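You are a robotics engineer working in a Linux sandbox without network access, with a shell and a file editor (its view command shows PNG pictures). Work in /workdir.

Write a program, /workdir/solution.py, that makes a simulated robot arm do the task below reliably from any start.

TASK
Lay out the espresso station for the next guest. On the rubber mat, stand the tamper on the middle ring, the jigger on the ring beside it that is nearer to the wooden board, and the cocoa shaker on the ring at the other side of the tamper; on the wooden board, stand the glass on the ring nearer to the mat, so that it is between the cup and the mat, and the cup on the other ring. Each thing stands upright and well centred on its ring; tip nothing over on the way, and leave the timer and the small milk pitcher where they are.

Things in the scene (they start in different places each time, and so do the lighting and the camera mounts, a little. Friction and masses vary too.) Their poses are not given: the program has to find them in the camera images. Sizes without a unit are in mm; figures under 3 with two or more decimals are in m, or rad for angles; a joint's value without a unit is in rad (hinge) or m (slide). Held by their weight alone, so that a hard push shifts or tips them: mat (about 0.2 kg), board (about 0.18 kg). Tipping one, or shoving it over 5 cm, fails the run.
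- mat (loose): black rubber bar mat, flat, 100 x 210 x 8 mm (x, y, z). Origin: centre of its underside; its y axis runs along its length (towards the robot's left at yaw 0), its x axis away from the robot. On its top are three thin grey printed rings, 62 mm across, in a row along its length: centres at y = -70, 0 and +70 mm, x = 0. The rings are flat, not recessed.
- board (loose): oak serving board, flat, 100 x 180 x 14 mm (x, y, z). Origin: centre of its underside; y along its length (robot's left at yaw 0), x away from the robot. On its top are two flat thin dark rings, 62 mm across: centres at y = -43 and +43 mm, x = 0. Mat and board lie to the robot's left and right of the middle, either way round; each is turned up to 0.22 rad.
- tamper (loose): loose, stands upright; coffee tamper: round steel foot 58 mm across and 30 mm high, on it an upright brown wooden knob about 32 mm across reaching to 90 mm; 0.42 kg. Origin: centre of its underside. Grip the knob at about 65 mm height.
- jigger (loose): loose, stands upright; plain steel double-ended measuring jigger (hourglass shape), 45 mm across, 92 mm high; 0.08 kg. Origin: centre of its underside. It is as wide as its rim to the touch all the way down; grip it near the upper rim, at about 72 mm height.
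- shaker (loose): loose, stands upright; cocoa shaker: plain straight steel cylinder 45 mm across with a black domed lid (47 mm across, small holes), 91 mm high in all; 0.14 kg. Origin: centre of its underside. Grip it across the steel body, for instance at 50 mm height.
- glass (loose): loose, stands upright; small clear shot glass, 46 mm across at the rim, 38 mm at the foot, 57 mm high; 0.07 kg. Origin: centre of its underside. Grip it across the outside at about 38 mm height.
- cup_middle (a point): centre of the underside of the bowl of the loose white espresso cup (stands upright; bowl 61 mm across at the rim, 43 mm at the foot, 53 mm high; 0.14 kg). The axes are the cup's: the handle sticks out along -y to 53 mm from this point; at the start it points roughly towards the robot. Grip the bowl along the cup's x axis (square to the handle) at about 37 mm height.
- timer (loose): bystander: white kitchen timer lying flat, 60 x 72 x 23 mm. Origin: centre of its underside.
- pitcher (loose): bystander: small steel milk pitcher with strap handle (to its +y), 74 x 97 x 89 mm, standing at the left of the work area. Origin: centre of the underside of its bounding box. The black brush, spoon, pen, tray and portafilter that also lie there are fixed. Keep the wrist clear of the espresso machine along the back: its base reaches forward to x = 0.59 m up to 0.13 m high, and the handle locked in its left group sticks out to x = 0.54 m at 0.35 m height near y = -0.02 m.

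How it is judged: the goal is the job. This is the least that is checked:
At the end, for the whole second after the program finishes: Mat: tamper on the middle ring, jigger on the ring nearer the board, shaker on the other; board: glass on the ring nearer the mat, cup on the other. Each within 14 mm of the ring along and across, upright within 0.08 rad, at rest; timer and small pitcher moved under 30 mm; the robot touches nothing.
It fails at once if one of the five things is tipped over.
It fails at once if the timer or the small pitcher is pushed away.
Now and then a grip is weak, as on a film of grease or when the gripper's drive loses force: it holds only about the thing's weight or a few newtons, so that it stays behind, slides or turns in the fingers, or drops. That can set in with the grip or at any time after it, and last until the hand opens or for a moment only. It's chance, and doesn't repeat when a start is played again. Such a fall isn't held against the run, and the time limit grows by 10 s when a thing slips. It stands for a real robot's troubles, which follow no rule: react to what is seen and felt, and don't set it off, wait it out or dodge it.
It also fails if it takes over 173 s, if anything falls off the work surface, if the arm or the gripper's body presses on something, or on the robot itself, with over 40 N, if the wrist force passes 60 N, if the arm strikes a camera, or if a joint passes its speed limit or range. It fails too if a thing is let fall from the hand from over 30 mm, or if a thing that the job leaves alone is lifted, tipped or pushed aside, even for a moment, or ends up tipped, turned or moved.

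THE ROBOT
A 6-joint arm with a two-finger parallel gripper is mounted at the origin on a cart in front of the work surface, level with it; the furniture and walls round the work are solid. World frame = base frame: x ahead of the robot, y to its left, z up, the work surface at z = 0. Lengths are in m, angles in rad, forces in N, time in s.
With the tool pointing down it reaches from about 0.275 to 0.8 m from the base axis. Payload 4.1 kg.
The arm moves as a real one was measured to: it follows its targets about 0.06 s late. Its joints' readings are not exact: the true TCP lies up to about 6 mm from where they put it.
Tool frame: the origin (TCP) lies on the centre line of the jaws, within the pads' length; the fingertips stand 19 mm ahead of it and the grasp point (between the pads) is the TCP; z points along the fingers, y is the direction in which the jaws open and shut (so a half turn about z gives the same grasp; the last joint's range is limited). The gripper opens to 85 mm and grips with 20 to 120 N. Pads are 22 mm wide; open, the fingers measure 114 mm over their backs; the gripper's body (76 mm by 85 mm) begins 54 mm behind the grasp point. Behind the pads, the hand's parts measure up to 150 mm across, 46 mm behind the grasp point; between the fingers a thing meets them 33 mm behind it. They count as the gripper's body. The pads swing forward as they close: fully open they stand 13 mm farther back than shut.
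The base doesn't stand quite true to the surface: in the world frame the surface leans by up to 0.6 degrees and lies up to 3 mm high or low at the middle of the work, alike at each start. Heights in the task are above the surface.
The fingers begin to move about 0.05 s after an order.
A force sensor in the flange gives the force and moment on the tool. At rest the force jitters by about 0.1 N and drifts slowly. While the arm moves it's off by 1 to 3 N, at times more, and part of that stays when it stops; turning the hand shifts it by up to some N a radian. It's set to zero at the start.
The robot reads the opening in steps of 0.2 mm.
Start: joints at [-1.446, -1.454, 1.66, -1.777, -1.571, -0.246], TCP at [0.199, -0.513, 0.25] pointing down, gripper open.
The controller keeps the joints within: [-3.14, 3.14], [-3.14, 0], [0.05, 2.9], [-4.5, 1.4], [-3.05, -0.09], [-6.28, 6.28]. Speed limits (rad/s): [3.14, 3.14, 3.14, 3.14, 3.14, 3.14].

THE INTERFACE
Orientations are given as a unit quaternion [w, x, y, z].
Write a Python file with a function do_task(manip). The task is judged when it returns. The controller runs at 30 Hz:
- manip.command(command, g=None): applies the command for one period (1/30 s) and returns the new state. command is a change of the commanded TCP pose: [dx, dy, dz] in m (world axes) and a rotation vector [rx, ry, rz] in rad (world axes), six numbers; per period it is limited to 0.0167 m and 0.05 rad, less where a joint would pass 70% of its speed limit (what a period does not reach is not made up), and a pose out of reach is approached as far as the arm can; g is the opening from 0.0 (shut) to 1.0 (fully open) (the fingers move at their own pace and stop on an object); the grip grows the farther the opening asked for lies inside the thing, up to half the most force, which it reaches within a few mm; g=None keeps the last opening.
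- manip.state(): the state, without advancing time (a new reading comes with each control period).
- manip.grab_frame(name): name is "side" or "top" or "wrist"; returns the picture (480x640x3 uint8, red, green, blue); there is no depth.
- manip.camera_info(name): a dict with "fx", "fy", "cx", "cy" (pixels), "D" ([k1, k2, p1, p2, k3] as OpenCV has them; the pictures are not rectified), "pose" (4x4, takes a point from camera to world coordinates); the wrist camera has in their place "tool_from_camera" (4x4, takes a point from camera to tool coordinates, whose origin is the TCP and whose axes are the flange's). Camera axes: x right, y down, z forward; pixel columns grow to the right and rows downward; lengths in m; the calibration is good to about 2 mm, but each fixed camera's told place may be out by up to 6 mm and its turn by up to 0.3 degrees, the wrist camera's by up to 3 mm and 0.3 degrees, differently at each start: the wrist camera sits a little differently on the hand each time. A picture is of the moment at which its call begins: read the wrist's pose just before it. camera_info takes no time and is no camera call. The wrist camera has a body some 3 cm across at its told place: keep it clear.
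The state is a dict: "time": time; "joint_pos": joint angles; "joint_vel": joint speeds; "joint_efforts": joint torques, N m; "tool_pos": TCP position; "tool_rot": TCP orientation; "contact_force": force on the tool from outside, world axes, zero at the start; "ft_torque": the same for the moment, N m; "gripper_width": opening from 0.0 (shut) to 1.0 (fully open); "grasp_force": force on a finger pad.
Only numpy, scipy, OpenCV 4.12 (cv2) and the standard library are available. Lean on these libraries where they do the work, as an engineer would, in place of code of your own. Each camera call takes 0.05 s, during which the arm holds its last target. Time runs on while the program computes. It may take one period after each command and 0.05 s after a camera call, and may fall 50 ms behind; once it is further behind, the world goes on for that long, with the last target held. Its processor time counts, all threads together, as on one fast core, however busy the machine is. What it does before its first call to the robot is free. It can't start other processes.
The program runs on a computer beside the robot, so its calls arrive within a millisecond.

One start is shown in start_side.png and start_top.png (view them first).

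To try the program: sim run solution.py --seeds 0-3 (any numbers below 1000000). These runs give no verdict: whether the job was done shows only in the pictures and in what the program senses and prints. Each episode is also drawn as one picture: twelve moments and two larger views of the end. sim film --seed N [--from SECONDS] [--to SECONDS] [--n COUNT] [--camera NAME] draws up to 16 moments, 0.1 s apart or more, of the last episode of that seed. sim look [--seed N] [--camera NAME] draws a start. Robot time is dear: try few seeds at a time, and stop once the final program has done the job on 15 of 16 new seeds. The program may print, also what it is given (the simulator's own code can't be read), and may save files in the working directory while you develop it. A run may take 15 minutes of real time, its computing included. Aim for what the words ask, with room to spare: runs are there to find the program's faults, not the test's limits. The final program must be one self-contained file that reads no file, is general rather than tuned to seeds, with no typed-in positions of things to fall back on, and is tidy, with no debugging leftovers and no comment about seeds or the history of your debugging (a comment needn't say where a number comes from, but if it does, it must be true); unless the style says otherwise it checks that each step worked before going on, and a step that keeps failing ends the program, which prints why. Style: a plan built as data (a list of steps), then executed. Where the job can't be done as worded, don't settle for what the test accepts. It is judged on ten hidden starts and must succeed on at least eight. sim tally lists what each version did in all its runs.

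View /workdir/start_side.png

View /workdir/start_top.png

```bash
cd /workdir; ls -la; sim --help; nproc; python3 -c "import cv2,scipy,numpy;print(cv2.__version__,scipy.__version__,numpy.__version__)"
```

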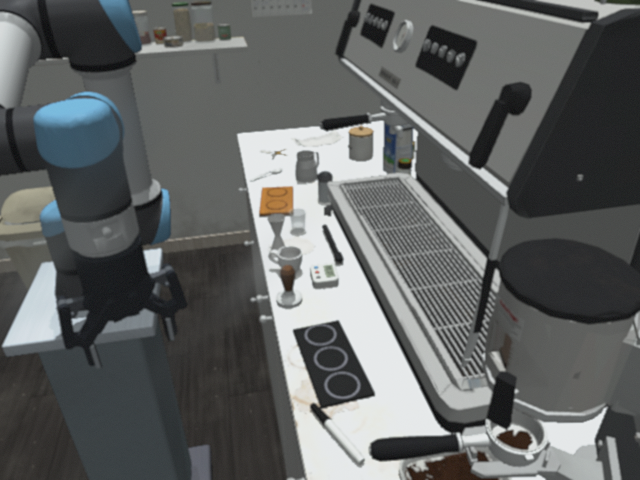

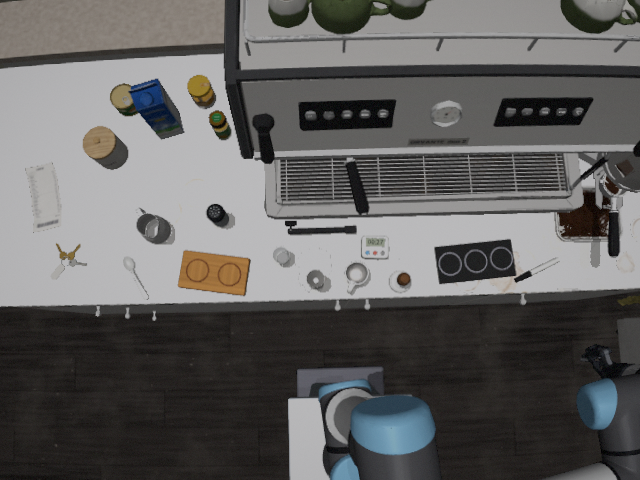

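```text
total 880
drwxr-xr-x  3 agent agent   4096 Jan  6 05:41 .
drwxr-xr-x 23 root  root    4096 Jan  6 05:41 ..
drwxr-xr-x  2 agent agent   4096 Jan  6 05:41 pics
-rw-r--r--  1 agent agent 452482 Jan  1  1970 start_side.png
-rw-r--r--  1 agent agent 434035 Jan  1  1970 start_top.png
usage: sim [-h] {run,look,film,tally} ...

positional arguments:
  {run,look,film,tally}

options:
  -h, --help            show this help message and exit
4
4.12.0 1.16.1 2.3.5
```

```bash
cd /workdir; ls pics; for c in run look film tally; do sim $c --help; done; for s in 0 1 2 3 4 5; do sim look --seed $s --camera top; done; sim look --seed 0 --camera wrist; ls pics
```

```text
usage: sim run [-h] [--seeds SEEDS] [--film] program

positional arguments:
  program

options:
  -h, --help     show this help message and exit
  --seeds SEEDS
  --film
usage: sim look [-h] [--seed SEED] [--camera CAMERA]

options:
  -h, --help       show this help message and exit
  --seed SEED
  --camera CAMERA
usage: sim film [-h] [--seed SEED] [--from START] [--to STOP] [--n N]
                [--camera CAMERA]

options:
  -h, --help       show this help message and exit
  --seed SEED
  --from START
  --to STOP
  --n N
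  --camera CAMERA
usage: sim tally [-h] [program]

positional arguments:
  program

options:
  -h, --help  show this help message and exit
picture: /workdir/pics/look_1.png
picture: /workdir/pics/look_2.png
picture: /workdir/pics/look_3.png
picture: /workdir/pics/look_4.png
picture: /workdir/pics/look_5.png
picture: /workdir/pics/look_6.png
picture: /workdir/pics/look_7.png
look_1.png
look_2.png
look_3.png
look_4.png
look_5.png
look_6.png
look_7.png
```

```bash
cd /workdir; python3 -c "
import cv2,numpy as np
ims=[cv2.imread(f'pics/look_{i}.png') for i in range(1,8)]
print([i.shape for i in ims])
cv2.imwrite('m.png',np.vstack([cv2.resize(i[170:320,100:580],None,fx=2.5,fy=2.5,interpolation=cv2.INTER_CUBIC) for i in ims[:3]]))
cv2.imwrite('m2.png',np.vstack([cv2.resize(i[170:320,100:580],None,fx=2.5,fy=2.5,interpolation=cv2.INTER_CUBIC) for i in ims[3:6]]))
"
```

View /workdir/m.png

View /workdir/m2.png

View /workdir/pics/look_7.png

```text
[(480, 640, 3), (480, 640, 3), (480, 640, 3), (480, 640, 3), (480, 640, 3), (480, 640, 3), (480, 640, 3)]
```

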